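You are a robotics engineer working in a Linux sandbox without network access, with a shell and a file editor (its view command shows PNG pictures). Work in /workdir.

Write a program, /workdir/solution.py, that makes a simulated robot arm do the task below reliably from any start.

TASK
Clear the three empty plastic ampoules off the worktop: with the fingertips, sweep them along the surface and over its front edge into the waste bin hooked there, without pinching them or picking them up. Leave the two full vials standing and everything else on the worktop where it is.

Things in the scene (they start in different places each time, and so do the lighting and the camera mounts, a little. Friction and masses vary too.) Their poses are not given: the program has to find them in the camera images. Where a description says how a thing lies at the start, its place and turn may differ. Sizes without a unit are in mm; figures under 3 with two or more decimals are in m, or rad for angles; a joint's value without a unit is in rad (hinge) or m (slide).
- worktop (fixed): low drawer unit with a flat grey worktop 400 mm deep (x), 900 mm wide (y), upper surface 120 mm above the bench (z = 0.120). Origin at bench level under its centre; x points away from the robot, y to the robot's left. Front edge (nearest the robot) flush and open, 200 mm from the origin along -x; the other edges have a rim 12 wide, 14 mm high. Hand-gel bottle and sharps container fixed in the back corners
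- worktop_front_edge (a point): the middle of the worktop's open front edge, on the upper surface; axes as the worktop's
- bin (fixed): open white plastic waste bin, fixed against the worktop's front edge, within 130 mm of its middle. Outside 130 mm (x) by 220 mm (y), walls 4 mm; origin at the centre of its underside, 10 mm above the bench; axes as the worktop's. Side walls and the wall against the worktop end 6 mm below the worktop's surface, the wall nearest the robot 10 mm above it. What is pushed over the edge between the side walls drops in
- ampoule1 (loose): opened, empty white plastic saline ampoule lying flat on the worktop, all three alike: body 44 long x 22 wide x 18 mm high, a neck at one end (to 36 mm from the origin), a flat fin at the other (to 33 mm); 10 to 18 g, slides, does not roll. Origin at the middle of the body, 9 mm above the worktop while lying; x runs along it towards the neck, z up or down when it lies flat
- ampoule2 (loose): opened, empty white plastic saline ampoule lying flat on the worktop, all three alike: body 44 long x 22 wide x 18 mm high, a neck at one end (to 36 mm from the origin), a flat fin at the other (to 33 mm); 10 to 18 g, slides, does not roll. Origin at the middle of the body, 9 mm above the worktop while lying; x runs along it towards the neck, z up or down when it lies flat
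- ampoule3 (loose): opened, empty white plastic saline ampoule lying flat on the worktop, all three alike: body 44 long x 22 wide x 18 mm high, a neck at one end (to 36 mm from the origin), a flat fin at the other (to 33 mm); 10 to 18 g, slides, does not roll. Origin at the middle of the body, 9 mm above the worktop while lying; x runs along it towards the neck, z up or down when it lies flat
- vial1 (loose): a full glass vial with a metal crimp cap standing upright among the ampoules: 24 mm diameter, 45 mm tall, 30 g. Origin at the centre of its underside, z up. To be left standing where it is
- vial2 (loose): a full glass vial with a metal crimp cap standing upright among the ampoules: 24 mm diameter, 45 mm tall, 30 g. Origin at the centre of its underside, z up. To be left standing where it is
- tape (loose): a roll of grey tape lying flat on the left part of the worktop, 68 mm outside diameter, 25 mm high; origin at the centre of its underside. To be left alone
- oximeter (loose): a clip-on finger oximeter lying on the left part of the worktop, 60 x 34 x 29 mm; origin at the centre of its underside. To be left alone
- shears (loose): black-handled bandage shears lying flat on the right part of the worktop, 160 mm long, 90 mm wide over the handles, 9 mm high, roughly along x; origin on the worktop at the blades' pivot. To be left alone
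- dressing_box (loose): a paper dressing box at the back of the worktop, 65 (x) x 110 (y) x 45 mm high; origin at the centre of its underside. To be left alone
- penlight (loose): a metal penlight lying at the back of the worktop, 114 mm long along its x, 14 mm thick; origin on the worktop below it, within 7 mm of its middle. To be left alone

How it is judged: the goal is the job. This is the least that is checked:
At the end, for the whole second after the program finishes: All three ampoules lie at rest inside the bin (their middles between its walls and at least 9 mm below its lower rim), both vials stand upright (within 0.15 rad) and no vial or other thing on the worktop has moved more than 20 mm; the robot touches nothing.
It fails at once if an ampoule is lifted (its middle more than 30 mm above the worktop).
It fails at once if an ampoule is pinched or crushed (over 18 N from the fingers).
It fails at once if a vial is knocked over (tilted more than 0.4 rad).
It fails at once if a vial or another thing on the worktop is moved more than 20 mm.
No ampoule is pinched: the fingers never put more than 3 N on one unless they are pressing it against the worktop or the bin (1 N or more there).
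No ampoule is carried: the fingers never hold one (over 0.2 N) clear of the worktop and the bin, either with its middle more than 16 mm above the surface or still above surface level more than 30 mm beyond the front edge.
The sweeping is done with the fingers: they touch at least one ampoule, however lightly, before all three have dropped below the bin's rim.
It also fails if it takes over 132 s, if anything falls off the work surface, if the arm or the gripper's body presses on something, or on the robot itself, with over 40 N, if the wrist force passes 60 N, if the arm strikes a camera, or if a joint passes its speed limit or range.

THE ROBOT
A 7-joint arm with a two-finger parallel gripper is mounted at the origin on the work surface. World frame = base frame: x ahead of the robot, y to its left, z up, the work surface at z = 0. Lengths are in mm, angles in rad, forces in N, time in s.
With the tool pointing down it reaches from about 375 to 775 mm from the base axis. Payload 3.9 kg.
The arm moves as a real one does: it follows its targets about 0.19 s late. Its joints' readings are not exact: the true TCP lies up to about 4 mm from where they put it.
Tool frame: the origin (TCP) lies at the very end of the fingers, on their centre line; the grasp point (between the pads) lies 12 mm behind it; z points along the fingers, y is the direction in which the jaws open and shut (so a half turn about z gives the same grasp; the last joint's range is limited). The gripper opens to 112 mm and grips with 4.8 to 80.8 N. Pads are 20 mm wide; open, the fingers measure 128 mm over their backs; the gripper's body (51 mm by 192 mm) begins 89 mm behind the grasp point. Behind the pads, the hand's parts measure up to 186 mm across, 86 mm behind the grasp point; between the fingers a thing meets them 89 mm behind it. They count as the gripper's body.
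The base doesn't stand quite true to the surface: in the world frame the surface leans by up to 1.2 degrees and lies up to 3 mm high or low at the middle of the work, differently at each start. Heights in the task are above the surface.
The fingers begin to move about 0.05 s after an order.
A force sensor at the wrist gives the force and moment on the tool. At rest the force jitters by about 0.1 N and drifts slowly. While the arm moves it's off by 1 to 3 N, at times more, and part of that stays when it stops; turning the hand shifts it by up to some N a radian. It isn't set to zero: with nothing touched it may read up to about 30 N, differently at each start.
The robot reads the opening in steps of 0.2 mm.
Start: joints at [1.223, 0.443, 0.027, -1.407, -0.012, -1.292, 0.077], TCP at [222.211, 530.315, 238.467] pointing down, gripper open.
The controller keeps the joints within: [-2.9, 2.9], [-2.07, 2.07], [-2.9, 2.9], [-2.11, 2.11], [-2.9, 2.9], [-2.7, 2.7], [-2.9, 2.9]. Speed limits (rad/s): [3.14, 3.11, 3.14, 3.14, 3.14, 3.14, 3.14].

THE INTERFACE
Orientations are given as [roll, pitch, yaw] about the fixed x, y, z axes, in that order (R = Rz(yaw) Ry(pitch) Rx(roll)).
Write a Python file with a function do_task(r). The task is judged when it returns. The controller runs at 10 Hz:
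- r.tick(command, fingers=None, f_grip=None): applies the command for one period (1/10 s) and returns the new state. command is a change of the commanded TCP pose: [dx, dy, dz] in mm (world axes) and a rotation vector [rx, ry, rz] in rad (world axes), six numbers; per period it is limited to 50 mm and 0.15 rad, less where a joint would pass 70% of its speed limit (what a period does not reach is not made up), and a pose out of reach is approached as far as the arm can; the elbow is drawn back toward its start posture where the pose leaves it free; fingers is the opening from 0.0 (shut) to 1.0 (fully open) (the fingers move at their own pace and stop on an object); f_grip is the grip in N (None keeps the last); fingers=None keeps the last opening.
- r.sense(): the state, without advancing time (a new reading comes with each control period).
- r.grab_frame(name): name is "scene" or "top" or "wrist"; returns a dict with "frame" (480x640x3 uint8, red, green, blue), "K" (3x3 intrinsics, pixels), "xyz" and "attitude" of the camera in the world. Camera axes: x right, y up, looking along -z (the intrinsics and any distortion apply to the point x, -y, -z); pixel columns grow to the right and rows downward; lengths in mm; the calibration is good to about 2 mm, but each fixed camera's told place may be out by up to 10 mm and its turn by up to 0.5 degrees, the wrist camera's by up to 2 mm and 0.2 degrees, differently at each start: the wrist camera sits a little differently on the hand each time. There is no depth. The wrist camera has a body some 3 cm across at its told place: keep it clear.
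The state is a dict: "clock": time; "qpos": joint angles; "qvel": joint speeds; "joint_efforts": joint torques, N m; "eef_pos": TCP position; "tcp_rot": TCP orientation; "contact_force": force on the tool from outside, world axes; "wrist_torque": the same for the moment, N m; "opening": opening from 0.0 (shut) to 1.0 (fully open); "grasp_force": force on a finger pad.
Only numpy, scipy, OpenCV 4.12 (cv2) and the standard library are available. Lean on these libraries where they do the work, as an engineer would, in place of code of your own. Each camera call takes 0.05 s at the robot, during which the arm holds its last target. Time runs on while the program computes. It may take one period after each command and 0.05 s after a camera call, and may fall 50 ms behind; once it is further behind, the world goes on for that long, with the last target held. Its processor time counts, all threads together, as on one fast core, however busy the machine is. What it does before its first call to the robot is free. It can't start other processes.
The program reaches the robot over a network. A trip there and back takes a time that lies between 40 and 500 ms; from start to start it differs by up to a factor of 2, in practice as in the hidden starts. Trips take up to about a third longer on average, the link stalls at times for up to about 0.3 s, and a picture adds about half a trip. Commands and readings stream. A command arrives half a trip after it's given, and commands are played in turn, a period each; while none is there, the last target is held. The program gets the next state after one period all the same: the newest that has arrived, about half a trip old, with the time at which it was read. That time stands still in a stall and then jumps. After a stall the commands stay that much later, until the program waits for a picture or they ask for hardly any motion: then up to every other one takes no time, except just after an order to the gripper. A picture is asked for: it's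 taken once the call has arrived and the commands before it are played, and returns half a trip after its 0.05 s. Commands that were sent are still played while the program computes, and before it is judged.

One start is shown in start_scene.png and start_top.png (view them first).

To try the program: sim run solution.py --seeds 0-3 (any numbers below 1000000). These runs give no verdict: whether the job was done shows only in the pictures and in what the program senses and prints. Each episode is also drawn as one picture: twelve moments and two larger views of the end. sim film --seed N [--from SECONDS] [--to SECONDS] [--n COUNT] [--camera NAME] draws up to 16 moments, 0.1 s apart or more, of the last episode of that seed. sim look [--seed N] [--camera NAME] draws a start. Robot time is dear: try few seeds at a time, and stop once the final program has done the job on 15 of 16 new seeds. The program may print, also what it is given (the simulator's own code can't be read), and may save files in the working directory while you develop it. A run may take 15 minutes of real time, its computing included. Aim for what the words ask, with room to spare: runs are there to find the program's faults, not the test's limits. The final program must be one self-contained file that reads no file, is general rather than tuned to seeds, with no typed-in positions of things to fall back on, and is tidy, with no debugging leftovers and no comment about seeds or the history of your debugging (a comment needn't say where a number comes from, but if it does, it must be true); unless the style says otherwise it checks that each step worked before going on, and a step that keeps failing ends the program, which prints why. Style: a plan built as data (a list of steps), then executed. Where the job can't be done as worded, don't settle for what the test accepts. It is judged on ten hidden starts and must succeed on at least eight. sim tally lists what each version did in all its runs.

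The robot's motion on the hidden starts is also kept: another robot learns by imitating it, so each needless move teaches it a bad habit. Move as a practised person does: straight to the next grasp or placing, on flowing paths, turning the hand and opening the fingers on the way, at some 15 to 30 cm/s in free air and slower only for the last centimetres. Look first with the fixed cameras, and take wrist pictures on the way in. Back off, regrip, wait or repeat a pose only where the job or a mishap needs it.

View /workdir/start_scene.png

View /workdir/start_top.png

```bash
cd /workdir; ls -la; sim --help; sim run --help; sim look --help; sim film --help; nproc; python3 -V
```

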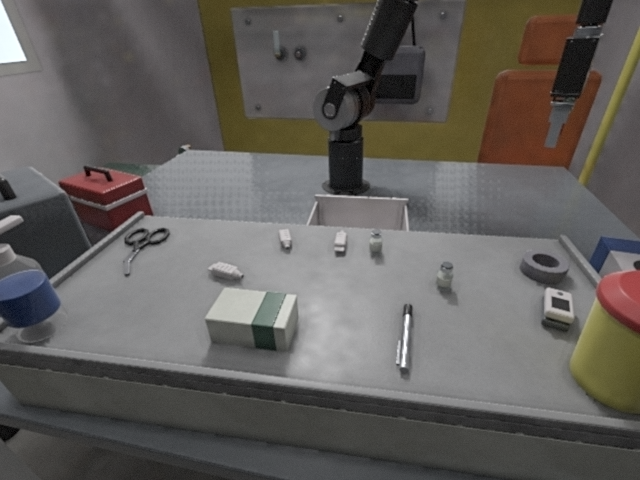

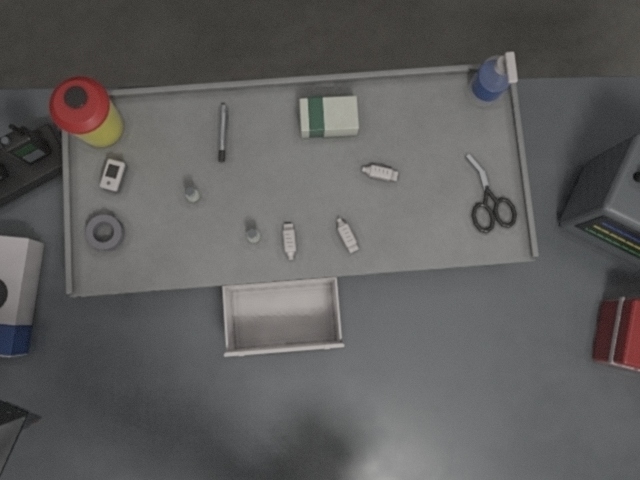

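```text
total 732
drwxr-xr-x  3 agent agent   4096 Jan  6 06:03 .
drwxr-xr-x 23 root  root    4096 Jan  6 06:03 ..
drwxr-xr-x  2 agent agent   4096 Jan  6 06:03 pics
-rw-r--r--  1 agent agent 380713 Jan  1  1970 start_scene.png
-rw-r--r--  1 agent agent 354659 Jan  1  1970 start_top.png
usage: sim [-h] {run,look,film,tally} ...

positional arguments:
  {run,look,film,tally}

options:
  -h, --help            show this help message and exit
usage: sim run [-h] [--seeds SEEDS] [--film] program

positional arguments:
  program

options:
  -h, --help     show this help message and exit
  --seeds SEEDS
  --film
usage: sim look [-h] [--seed SEED] [--camera CAMERA]

options:
  -h, --help       show this help message and exit
  --seed SEED
  --camera CAMERA
usage: sim film [-h] [--seed SEED] [--from START] [--to STOP] [--n N]
                [--camera CAMERA]

options:
  -h, --help       show this help message and exit
  --seed SEED
  --from START
  --to STOP
  --n N
  --camera CAMERA
4
Python 3.13.15
```

```bash
cd /workdir; for s in 0 1 2; do sim look --seed $s --camera top; done; sim look --seed 0 --camera wrist; ls pics; sim tally
```

```bash
cd /workdir; mkdir -p data; cat > grab.py <<'E'
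import numpy as np, pickle, time, os
def do_task(r):
    s=r.sense(); out={'s':s}
    for n in ('top','scene','wrist'):
        out[n]=r.grab_frame(n)
    out['top2']=r.grab_frame('top')
    print(s)
    for n in ('top','scene','wrist'):
        print(n,{k:v for k,v in out[n].items() if k!='frame'})
    print(r.sense()['clock'])
    k=len(os.listdir('/workdir/data'))
    pickle.dump(out,open('/workdir/data/g%03d.pkl'%k,'wb'))
E
time sim run grab.py --seeds 0-1; ls data pics
```

```text
picture: /workdir/pics/look_1.png
picture: /workdir/pics/look_2.png
picture: /workdir/pics/look_3.png
picture: /workdir/pics/look_4.png
look_1.png
look_2.png
look_3.png
look_4.png
no runs yet
```

```text
seed 0: ran (3.38 s)
  peaks (forces smoothed over 0.04 s; joint_speed as a share of its limit): {'wrist_N': 0.16, 'joint_speed': 0.0}
  printed:
    {'clock': 0.0, 'qpos': array([ 1.22288405,  0.44352047,  0.02752612, -1.40801098, -0.01209945,
           -1.29164036,  0.07703568]), 'qvel': array([-3.29355504e-03, -1.27251269e-03, -2.50811463e-03,  6.50489117e-05,
            1.46957487e-03,  4.32083650e-03,  6.47563136e-04]), 'joint_efforts': array([-1.08754967e-01, -4.14767223e+01, -1.59211087e+00,  1.77125522e+01,
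           -7.29236736e-01, -3.73702839e-02,  1.90428020e-02]), 'eef_pos': array([222.00818713, 530.01141084, 237.836718  ]), 'tcp_rot': array([-3.14151735e+00,  1.42223414e-03,  1.17406310e+00]), 'contact_force': array([  3.54924682,   6.67104997, -11.16440129]), 'wrist_torque': array([ 0.1580791 , -0.20594094, -0.07458001]), 'grasp_force': 0.0, 'opening': 1.0000089206066012}
    top {'K': array([[593.94649135,   0.        , 310.40660625],
           [  0.        , 593.94649135, 240.37083074],
           [  0.        ,   0.        ,   1.        ]]), 'xyz': array([ 430.1124024 ,   16.51544052, 1232.14031161]), 'attitude': array([ 0.1537421 ,  0.00956047, -1.58095825])}
    scene {'K': array([[344.22633069,   0.        , 321.9115068 ],
           [  0.        , 344.22633069, 244.13832555],
           [  0.        ,   0.        ,   1.        ]]), 'xyz': array([1121.55264871,  157.14203044,  523.53890707]), 'attitude': array([ 0.90813872, -0.02101084,  1.80517753])}
    wrist {'K': array([[474.42038694,   0.        , 324.70671673],
           [  0.        , 474.42038694, 237.46339907],
           [  0.        ,   0.        ,   1.        ]]), 'xyz': array([233.49155519, 609.50121933, 428.93997897]), 'attitude': array([-2.54548851e-01,  1.81224008e-04, -3.96645004e-01])}
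    1.9167
seed 1: ran (3.33 s)
  peaks (forces smoothed over 0.04 s; joint_speed as a share of its limit): {'wrist_N': 0.14, 'joint_speed': 0.0}
  printed:
    {'clock': 0.0, 'qpos': array([ 1.22292335,  0.44353272,  0.02750029, -1.40803587, -0.012088  ,
           -1.29159071,  0.07699036]), 'qvel': array([-2.95601594e-03, -8.80607338e-05,  3.52562573e-03,  2.70114670e-03,
            2.33338612e-03,  3.26199346e-03,  1.49317308e-03]), 'joint_efforts': array([-5.69781653e-01, -3.26139594e+01, -1.68988235e+00,  1.78566419e+01,
           -7.46264108e-01,  1.69486231e-02,  1.86415191e-02]), 'eef_pos': array([221.9974025 , 530.01955067, 237.82106284]), 'tcp_rot': array([-3.14151600e+00,  1.41009036e-03,  1.17412151e+00]), 'contact_force': array([ 0.95182212, -6.46708407, -2.88178901]), 'wrist_torque': array([-0.06676947,  0.01852617, -0.0794359 ]), 'grasp_force': 0.0, 'opening': 1.0000089206066012}
    top {'K': array([[593.94649135,   0.        , 310.40660625],
           [  0.        , 593.94649135, 240.37083074],
           [  0.        ,   0.        ,   1.        ]]), 'xyz': array([ 427.04561912,   43.36589638, 1250.94225054]), 'attitude': array([ 0.14567306,  0.00401413, -1.59100472])}
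    scene {'K': array([[344.22633069,   0.        , 321.9115068 ],
           [  0.        , 344.22633069, 244.13832555],
           [  0.        ,   0.        ,   1.        ]]), 'xyz': array([1134.14378862,  140.97995188,  469.94091073]), 'attitude': array([ 0.96089388, -0.00994772,  1.75011912])}
    wrist {'K': array([[474.42038694,   0.        , 324.70671673],
           [  0.        , 474.42038694, 237.46339907],
           [  0.        ,   0.        ,   1.        ]]), 'xyz': array([233.4772158 , 609.50469232, 428.94545783]), 'attitude': array([-2.54548382e-01,  1.88423673e-04, -3.96624080e-01])}
    1.8917
2 run
data:
g000.pkl
g001.pkl

pics:
look_1.png
look_2.png
look_3.png
look_4.png

real	0m13.608s
user	0m0.065s
sys	0m0.020s
```

```bash
cd /workdir; for s in 3 4 5 6 7 8 9 10 11; do sim look --seed $s --camera top; done; python3 -c "
import cv2,numpy as np
ims=[cv2.imread('pics/look_%d.png'%i) for i in [1,2,3,5,6,7,8,9,10,11,12,13]]
print(ims[0].shape)
cv2.imwrite('m1.png',np.vstack([np.hstack(ims[0:3]),np.hstack(ims[3:6])]))
cv2.imwrite('m2.png',np.vstack([np.hstack(ims[6:9]),np.hstack(ims[9:12])]))
"
```

View /workdir/m1.png

View /workdir/m2.png

View /workdir/pics/look_4.png

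```text
picture: /workdir/pics/look_5.png
picture: /workdir/pics/look_6.png
picture: /workdir/pics/look_7.png
picture: /workdir/pics/look_8.png
picture: /workdir/pics/look_9.png
picture: /workdir/pics/look_10.png
picture: /workdir/pics/look_11.png
picture: /workdir/pics/look_12.png
picture: /workdir/pics/look_13.png
(480, 640, 3)
```

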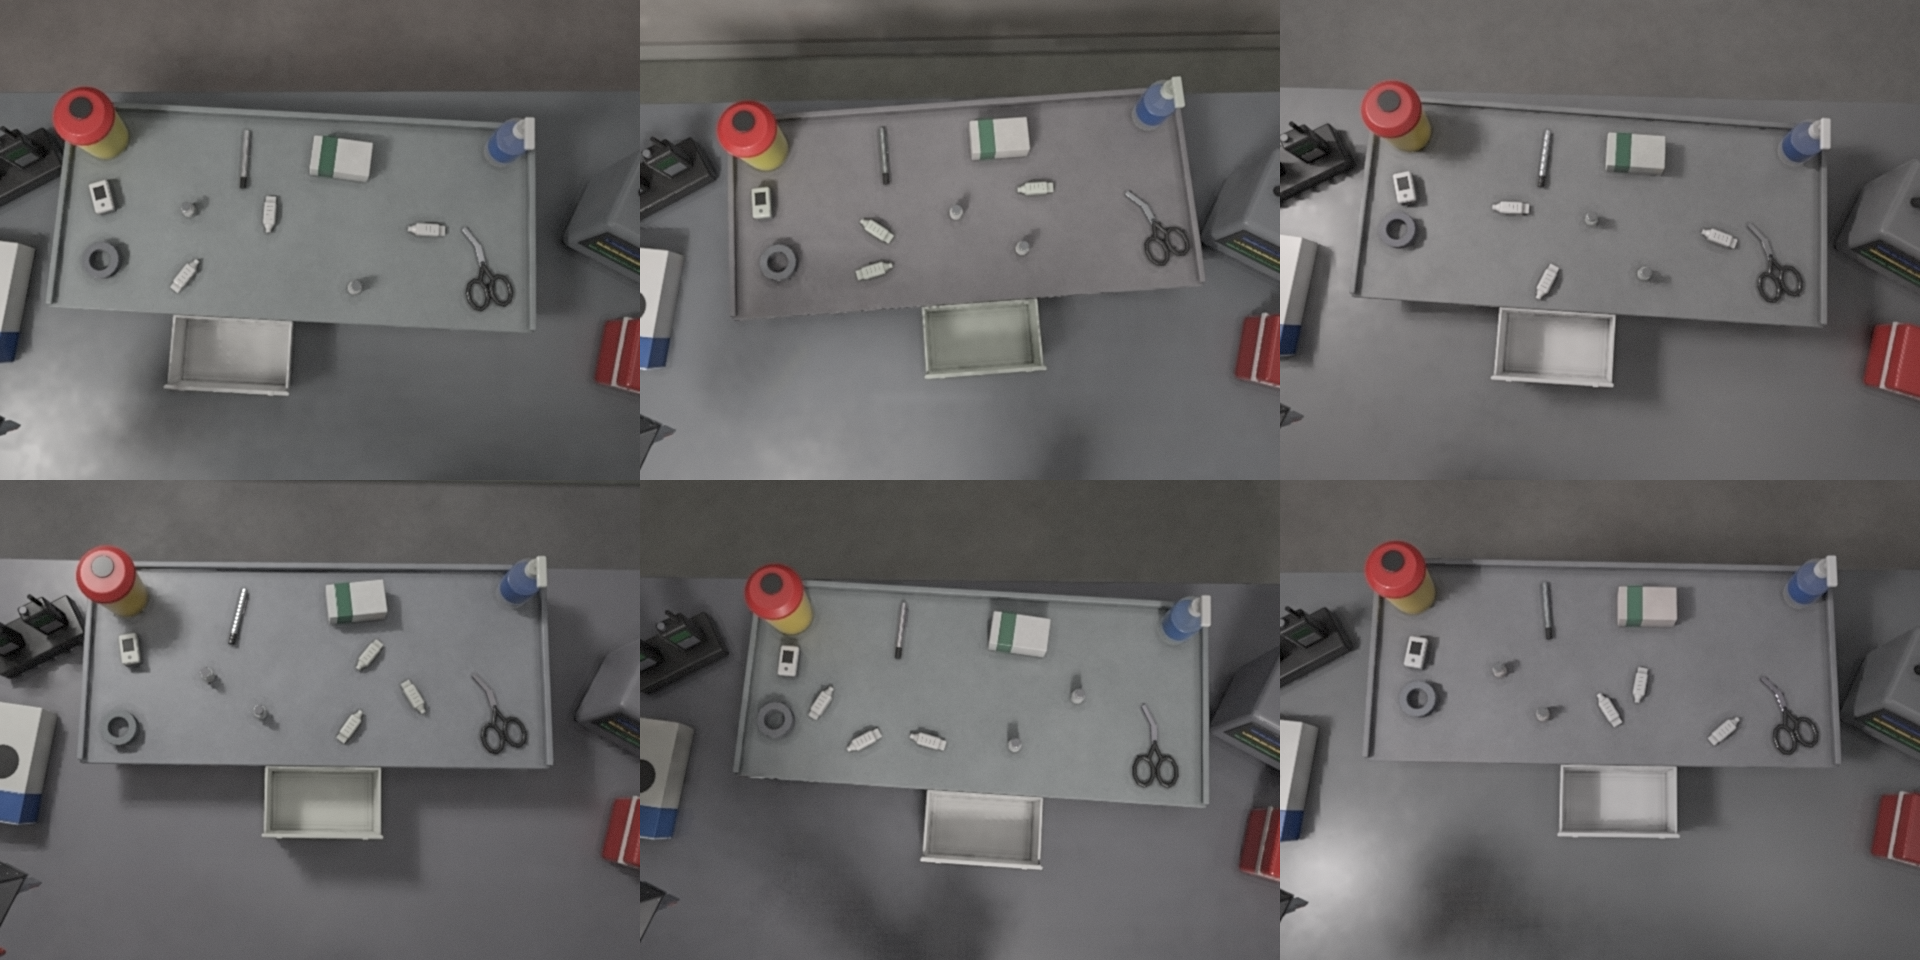

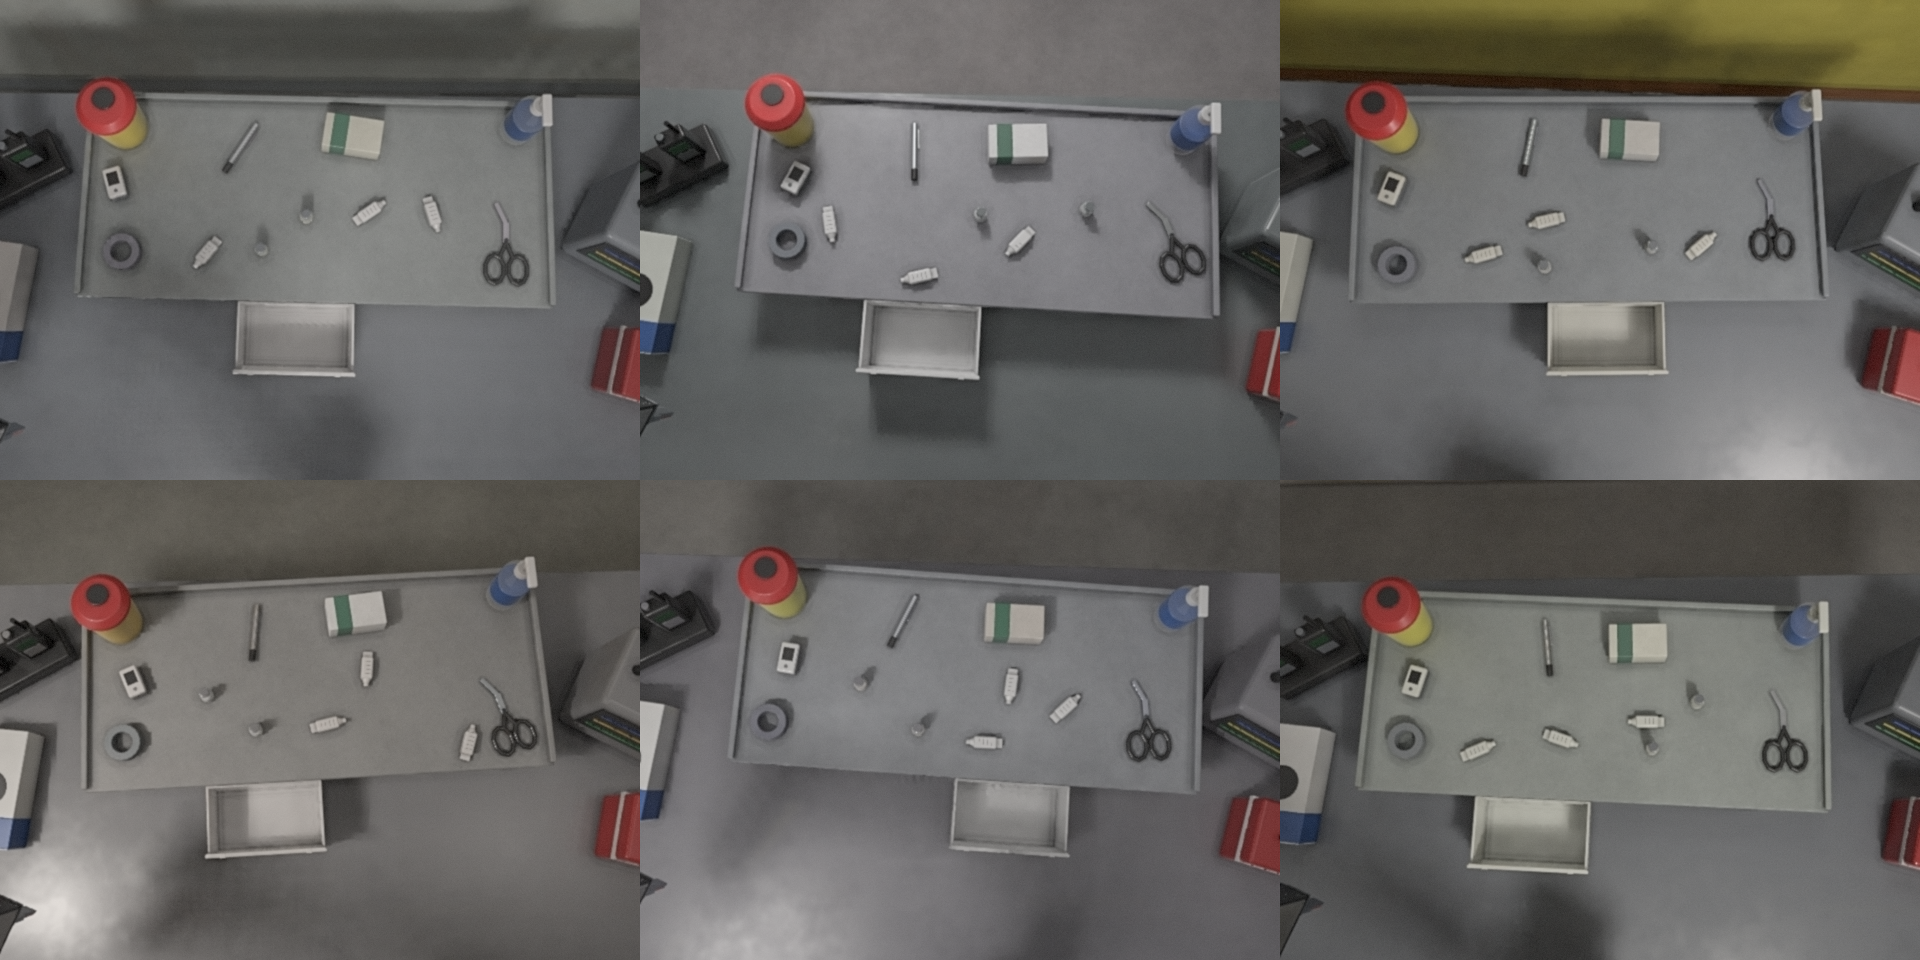

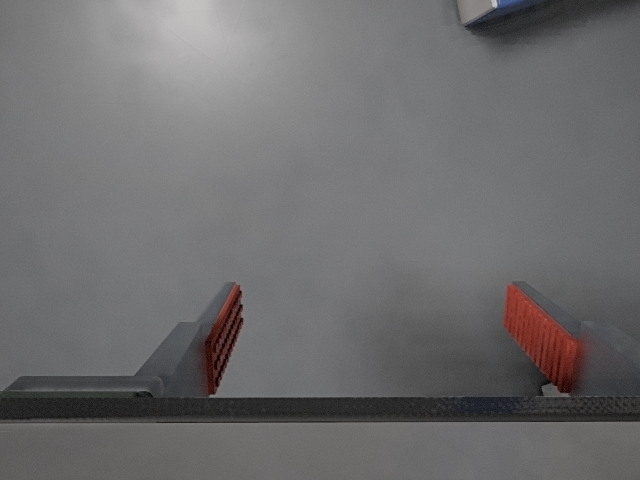

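```bash
cd /workdir; cat > util.py <<'E'
import numpy as np, cv2, pickle
from scipy.spatial.transform import Rotation as Rot
def P(f):
    R=Rot.from_euler('xyz',f['attitude']).as_matrix()@np.diag([1,-1,-1])
    return f['K']@np.c_[R.T,-R.T@f['xyz']]
def rect(f,z,x0=900,y0=500,w=1000,h=600,s=1.0):
    A=np.array([[0,-s,x0],[-s,0,y0],[0,0,z],[0,0,1.]])
    return cv2.warpPerspective(f['frame'],P(f)@A,(int(w/s),int(h/s)),flags=cv2.INTER_CUBIC|cv2.WARP_INVERSE_MAP)
def save(n,im): cv2.imwrite(n,im[...,::-1] if im.ndim==3 else im)
E
python3 -c "
from util import *
d=[pickle.load(open('data/g%03d.pkl'%i,'rb')) for i in (0,1)]
save('m1.png',np.vstack([np.hstack([rect(x['top'],120),rect(x['scene'],120)]) for x in d]))
print((d[0]['top']['frame'].astype(float)-d[0]['top2']['frame']).std())
"
```

View /workdir/m1.png

```text
2.326825614358795
```

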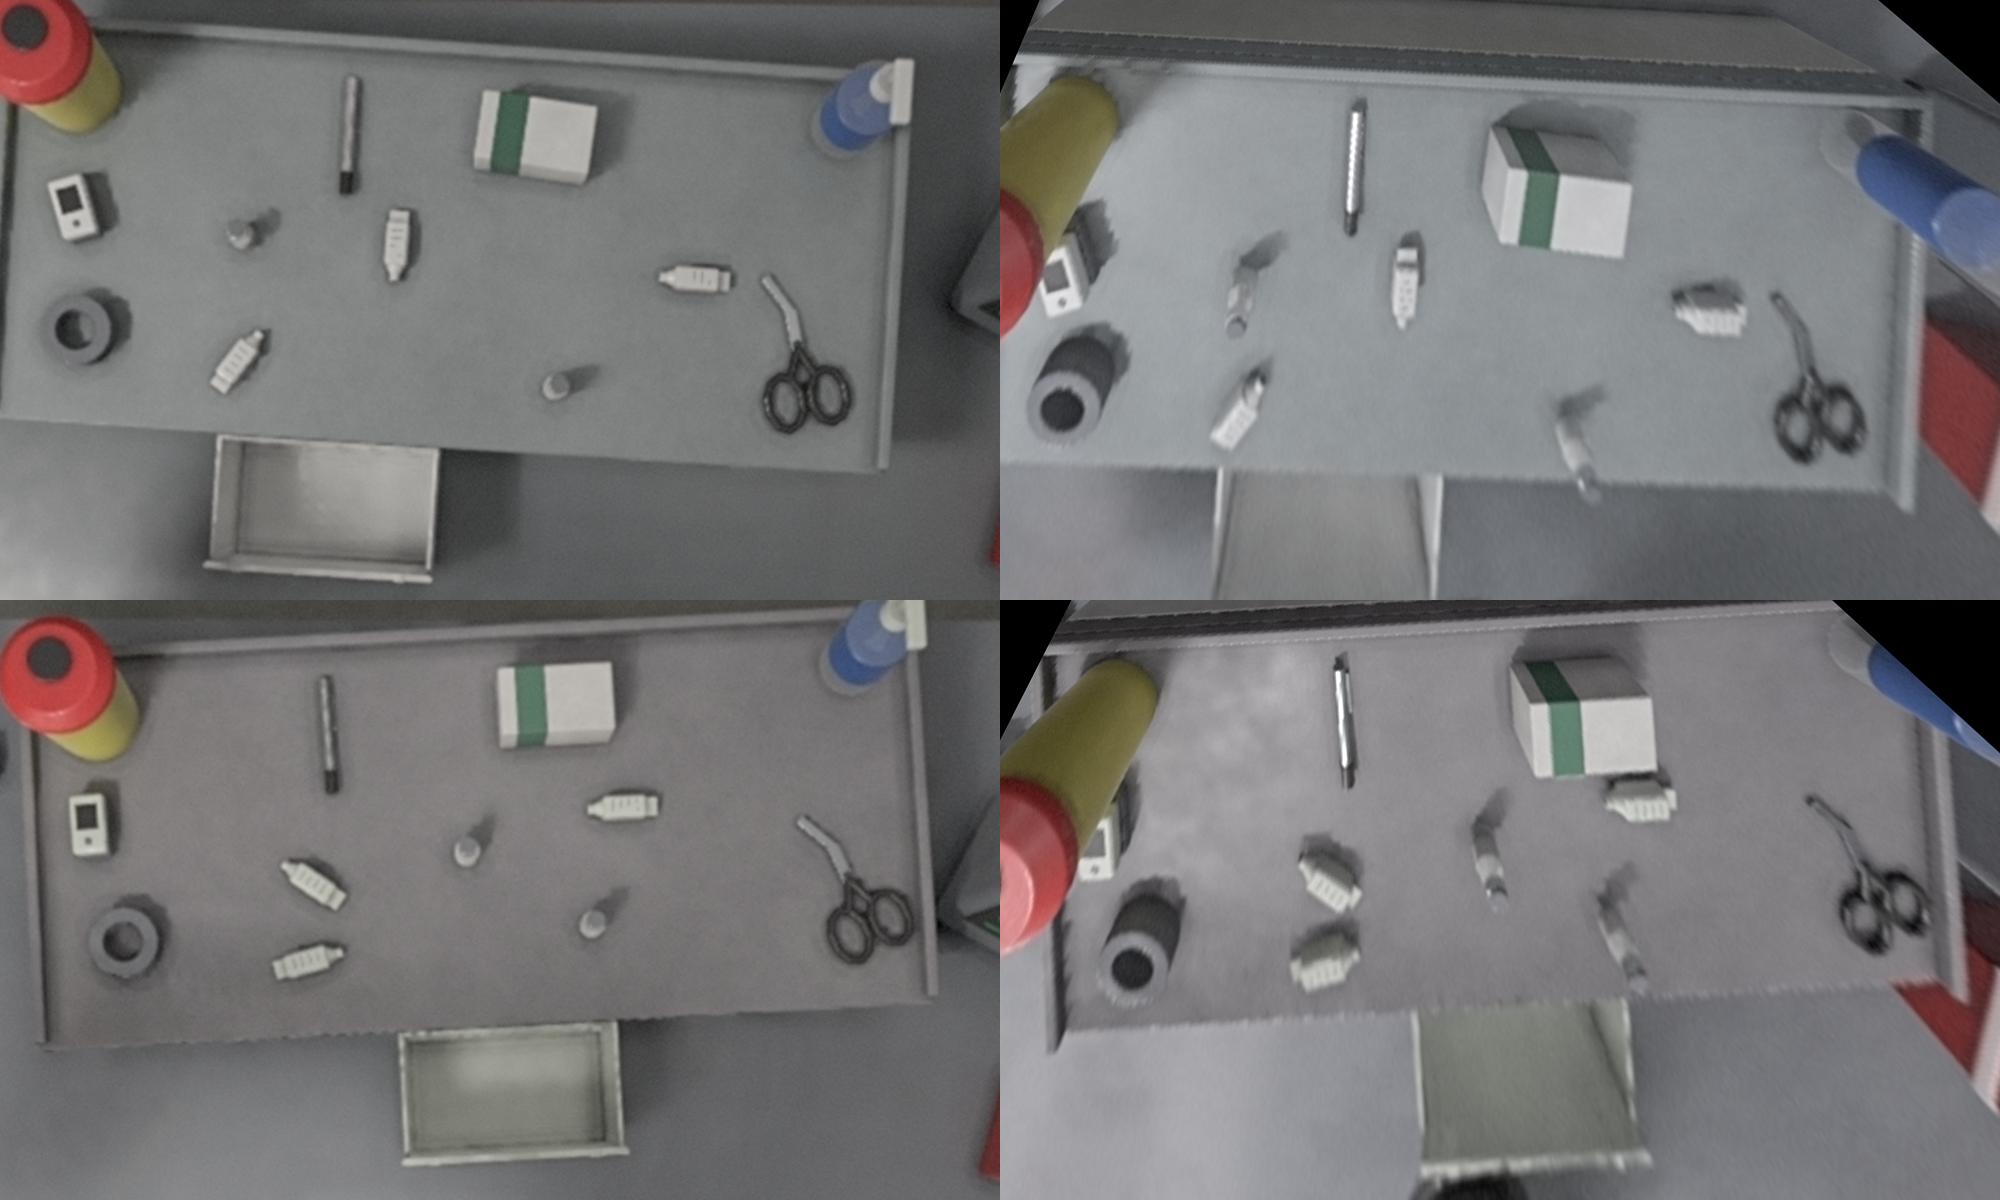

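```bash
cd /workdir; cat > explore.py <<'E'
import numpy as np, pickle, os
from scipy.spatial.transform import Rotation as Rot
def do_task(r):
    s=r.sense(); log=[]; pics=[]
    pos=s['eef_pos'].copy(); R=Rot.from_euler('xyz',s['tcp_rot'])
    def tick(d,rv=(0,0,0),f=None):
        nonlocal pos,R
        s=r.tick(list(d)+list(rv),fingers=f); pos=pos+d; R=Rot.from_rotvec(rv)*R
        log.append((pos.copy(),R.as_euler('xyz'),s)); return s
    def go(p,yaw,f=None,v=200):
        d=np.array(p)-pos; rv=(Rot.from_euler('xyz',[np.pi,0,yaw])*R.inv()).as_rotvec()
        n=int(max(np.linalg.norm(d)/v*15,np.linalg.norm(rv)*12,3))+1
        u=np.diff((1-np.cos(np.linspace(0,np.pi,n+1)))/2)
        for a in u: tick(d*a,rv*a,f)
    def wait(n):
        for i in range(n): s=tick(np.zeros(3))
        return s
    def pic(n='wrist'):
        f=r.grab_frame(n); f['name']=n; f['s']=r.sense(); f['cmd']=pos.copy(); pics.append(f)
    def touch():
        s=wait(8); f0=s['contact_force'][2]
        for i in range(60):
            s=tick(np.array([0,0,-0.5]))
            if s['contact_force'][2]-f0>3: break
        print('touch',pos,s['eef_pos'],s['contact_force'][2]-f0)
        for i in range(6):
            s=wait(1); print('   ',s['eef_pos'].round(2),round(s['contact_force'][2]-f0,1))
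    pic('top');pic('scene')
    go([480,330,300],0.6,0.25); pic(); wait(4); pic()
    go([540,200,210],0.3); pic(); wait(4); pic()
    go([560,130,135],0); wait(4); pic(); pic('scene'); touch(); pic()
    go([560,130,200],0); go([640,80,190],1.2); wait(4); pic()
    go([590,-150,200],-0.3); wait(4); pic()
    go([530,-180,135],-1.57); touch(); pic('scene');pic('top')
    go([530,-180,200],-1.57); go([690,-130,200],0); go([690,-130,135],0); touch()
    go([690,-130,220],0); go([460,170,220],0);wait(4); pic()
    pickle.dump((log,pics),open('/workdir/ex0.pkl','wb'))
E
time sim run explore.py --seeds 0; python3 -c "
from util import *
log,pics=pickle.load(open('ex0.pkl','rb'))
for p in pics: print(p['name'],p['cmd'],p['xyz'],p['s']['eef_pos'],p['s']['clock'])
im=[p['frame'] for p in pics[2:]]
im+= [im[0]*0]*(12-len(im))
save('m1.png',np.vstack([np.hstack(im[i:i+3]) for i in (0,3,6,9)]))
for l in log[:45]: print(l[0].round(1),l[2]['clock'],l[2]['eef_pos'].round(1),l[2]['contact_force'].round(1),round(l[2]['opening'],3))
"
```

View /workdir/m1.png

```text
seed 0: ran (42.38 s)
  peaks (forces smoothed over 0.04 s; joint_speed as a share of its limit): {'wrist_N': 44.6, 'joint_speed': 0.38}
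  printed:
    touch [560. 130. 121.] [560.43689087 130.39270866 125.45442832] 5.8368613656110515
        [560.46 130.39 125.43] 12.4
        [560.47 130.36 125.39] 19.3
        [560.46 130.38 125.33] 25.5
        [560.48 130.38 125.3 ] 31.2
        [560.5  130.39 125.26] 38.4
        [560.5  130.37 125.23] 43.4
    touch [ 530.  -180.   117.5] [ 530.21582546 -179.69087297  121.8865251 ] 4.657626612187703
        [ 530.21 -179.69  121.84] 8.7
        [ 530.2  -179.74  121.81] 12.6
        [ 530.2  -179.74  121.81] 15.7
        [ 530.22 -179.69  121.78] 19.6
        [ 530.21 -179.73  121.77] 21.4
        [ 530.21 -179.73  121.77] 21.4
    touch [ 690. -130.  118.] [ 690.66360999 -129.77596582  122.8281166 ] 3.8187253257491225
        [ 690.66 -129.77  122.8 ] 6.2
        [ 690.68 -129.78  122.79] 10.7
        [ 690.66 -129.8   122.77] 10.1
        [ 690.67 -129.78  122.72] 16.9
        [ 690.67 -129.78  122.73] 16.3
        [ 690.65 -129.76  122.67] 22.6
seed 0 drawn, picture: /workdir/pics/film_3_0.png
1 run
top [222.00818713 530.01141084 237.836718  ] [ 430.1124024    16.51544052 1232.14031161] [222.01901204 530.02210208 237.8362975 ] 0.375
scene [222.00818713 530.01141084 237.836718  ] [1121.55264871  157.14203044  523.53890707] [222.16141481 530.36725404 238.11263709] 0.8667
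wrist [480. 330. 300.] [528.11864651 392.5756035  490.65102889] [478.96691251 331.26826423 300.33347299] 3.9167
wrist [480. 330. 300.] [533.04455028 391.08388514 491.10154145] [481.29277508 331.23192073 299.86508676] 4.8583
wrist [540. 200. 210.] [603.40704784 251.58119531 407.21585582] [539.99889404 199.93289025 211.6467868 ] 6.6917
wrist [540. 200. 210.] [607.97823807 242.61861314 399.97872561] [539.85739015 200.41034338 208.34315925] 7.6083
wrist [560. 130. 135.] [637.22147725 149.31109864 326.19066316] [559.72415683 130.39798064 134.16645455] 9.3417
scene [560. 130. 135.] [1121.55264871  157.14203044  523.53890707] [559.95805163 130.23083314 134.70166449] 9.9083
wrist [560. 130. 121.] [637.38799449 150.58499273 316.27043615] [560.51580106 130.37178081 125.27622673] 14.6
wrist [640.  80. 190.] [649.83989299 156.93313152 382.94307503] [640.55935443  78.86189399 190.92795365] 17.6917
wrist [ 590. -150.  200.] [ 670.36950123 -153.1786796   391.04810349] [ 591.40047218 -149.80565798  199.17466075] 20.5667
scene [ 530.  -180.   117.5] [1121.55264871  157.14203044  523.53890707] [ 530.19507459 -179.74903624  121.73250184] 27.7417
top [ 530.  -180.   117.5] [ 430.1124024    16.51544052 1232.14031161] [ 530.2041544  -179.73747567  121.74062918] 28.25
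wrist [460. 170. 220.] [537.01374825 189.96752798 411.69988258] [459.52270051 169.82955739 220.79677555] 40.9333
[223.  529.2 238.1] 0.9583 [222.1 530.4 238.1] [  3.5   6.7 -11.1] 1.0
[226.1 526.9 238.8] 1.0583 [222.1 530.4 238.1] [  3.5   6.6 -11.3] 1.0
[231.1 523.  240. ] 1.1583 [222.1 530.3 238.1] [  3.6   6.5 -11.3] 1.0
[238.  517.6 241.7] 1.275 [222.2 530.3 238.1] [  3.7   6.6 -11.2] 0.981
[246.6 510.9 243.8] 1.3833 [222.1 530.3 238.1] [  3.5   6.6 -11.2] 0.88
[257.  502.9 246.3] 1.475 [222.2 530.4 238.2] [  3.1   6.8 -11.4] 0.778
[268.8 493.8 249.1] 1.575 [224.2 529.6 239.4] [  2.7   7.3 -11.4] 0.668
[281.9 483.6 252.3] 1.6667 [229.1 527.2 241.2] [  3.6   6.9 -11.4] 0.564
[296.1 472.6 255.7] 1.7667 [236.2 522.8 243.4] [  3.2   8.1 -11.8] 0.455
[311.1 460.9 259.3] 1.875 [244.9 514.8 244.9] [  3.6   6.9 -11.4] 0.334
[326.8 448.7 263.1] 1.975 [254.6 506.6 246.8] [  3.5   6.3 -11.3] 0.262
[342.9 436.3 267. ] 2.0833 [266.8 496.7 249.5] [  3.2   6.7 -11.3] 0.252
[359.1 423.7 270.9] 2.175 [278.3 487.5 252.2] [  2.7   7.  -11.2] 0.249
[375.2 411.3 274.7] 2.2417 [287.2 480.2 254.1] [  4.    6.3 -11. ] 0.249
[390.9 399.1 278.5] 2.3583 [303.4 465.8 256.8] [  3.3   7.1 -11.7] 0.249
[405.9 387.4 282.2] 2.4833 [322.3 450.8 261.1] [  3.4   6.3 -11.8] 0.249
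[420.1 376.4 285.6] 2.5667 [335.9 441.2 264.9] [  4.2   6.4 -10.8] 0.249
[433.2 366.3 288.7] 2.675 [353.5 428.2 269.8] [  4.5   7.  -11.7] 0.249
[445.  357.1 291.6] 2.7667 [368.2 416.8 274.4] [  5.3   8.  -12.5] 0.249
[455.4 349.1 294.1] 2.875 [385.1 403.5 280.5] [  4.7   5.9 -11.4] 0.249
[464.  342.4 296.2] 2.9583 [397.9 393.6 285.2] [  4.1   6.4 -10.4] 0.249
[470.9 337.  297.8] 3.0833 [415.9 379.6 289.9] [  5.2   7.3 -10.4] 0.249
[475.9 333.1 299. ] 3.1833 [429.3 369.5 291.6] [  4.5   5.7 -11.6] 0.249
[479.  330.8 299.8] 3.275 [440.4 361.  292.8] [  4.9   6.1 -10.8] 0.249
[480. 330. 300.] 3.3833 [452.  352.1 294.5] [  4.6   6.  -11.8] 0.249
[480. 330. 300.] 4.025 [479.6 330.8 300.6] [  4.5   6.3 -11.2] 0.249
[480. 330. 300.] 4.1083 [479.8 330.7 300.6] [  4.6   6.4 -11.2] 0.249
[480. 330. 300.] 4.2 [479.9 330.6 300.6] [  4.6   6.3 -11.1] 0.249
[480. 330. 300.] 4.325 [480.  330.5 300.6] [  4.6   6.3 -11.5] 0.249
[480.9 328.1 298.7] 4.95 [480.9 330.9 299.3] [  4.7   6.3 -11.5] 0.249
[483.4 322.6 294.8] 5.0333 [480.6 330.6 298.8] [  4.6   6.  -11.5] 0.249
[487.5 313.7 288.7] 5.15 [480.3 330.4 299.3] [  4.1   5.9 -11.6] 0.249
[493.  301.9 280.6] 5.2583 [480.2 330.3 300.1] [  4.7   5.8 -11. ] 0.249
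[499.4 288.  271. ] 5.3583 [480.  329.2 299.9] [  4.6   6.5 -10.8] 0.249
[506.4 272.8 260.4] 5.4417 [480.6 326.9 298.4] [  4.2   6.3 -10.7] 0.249
[513.6 257.2 249.6] 5.55 [483.6 321.8 294.3] [  4.6   6.7 -10. ] 0.249
[520.6 242.  239. ] 5.6583 [487.8 313.8 287.7] [  4.9   6.9 -10.9] 0.249
[527.  228.1 229.4] 5.75 [493.2 302.8 281.4] [  5.1   5.5 -10.6] 0.249
[532.5 216.3 221.3] 5.85 [499.5 289.2 273.8] [  5.2   5.6 -11.6] 0.249
[536.6 207.4 215.2] 5.9583 [506.8 273.8 265.4] [  5.6   6.  -10.2] 0.249
[539.1 201.9 211.3] 6.0167 [510.8 265.2 259.5] [  4.8   6.2 -10.4] 0.249
[540. 200. 210.] 6.125 [518.  249.4 247.2] [  4.9   6.  -11.2] 0.249
[540. 200. 210.] 6.775 [540.4 199.2 211.3] [  5.1   5.4 -11.4] 0.249
[540. 200. 210.] 6.8917 [540.5 198.9 211.2] [  5.2   5.3 -11. ] 0.249
[540. 200. 210.] 6.9667 [540.4 199.5 211. ] [  4.9   5.6 -11.3] 0.249

real	3m13.427s
user	0m0.080s
sys	0m0.027s
```

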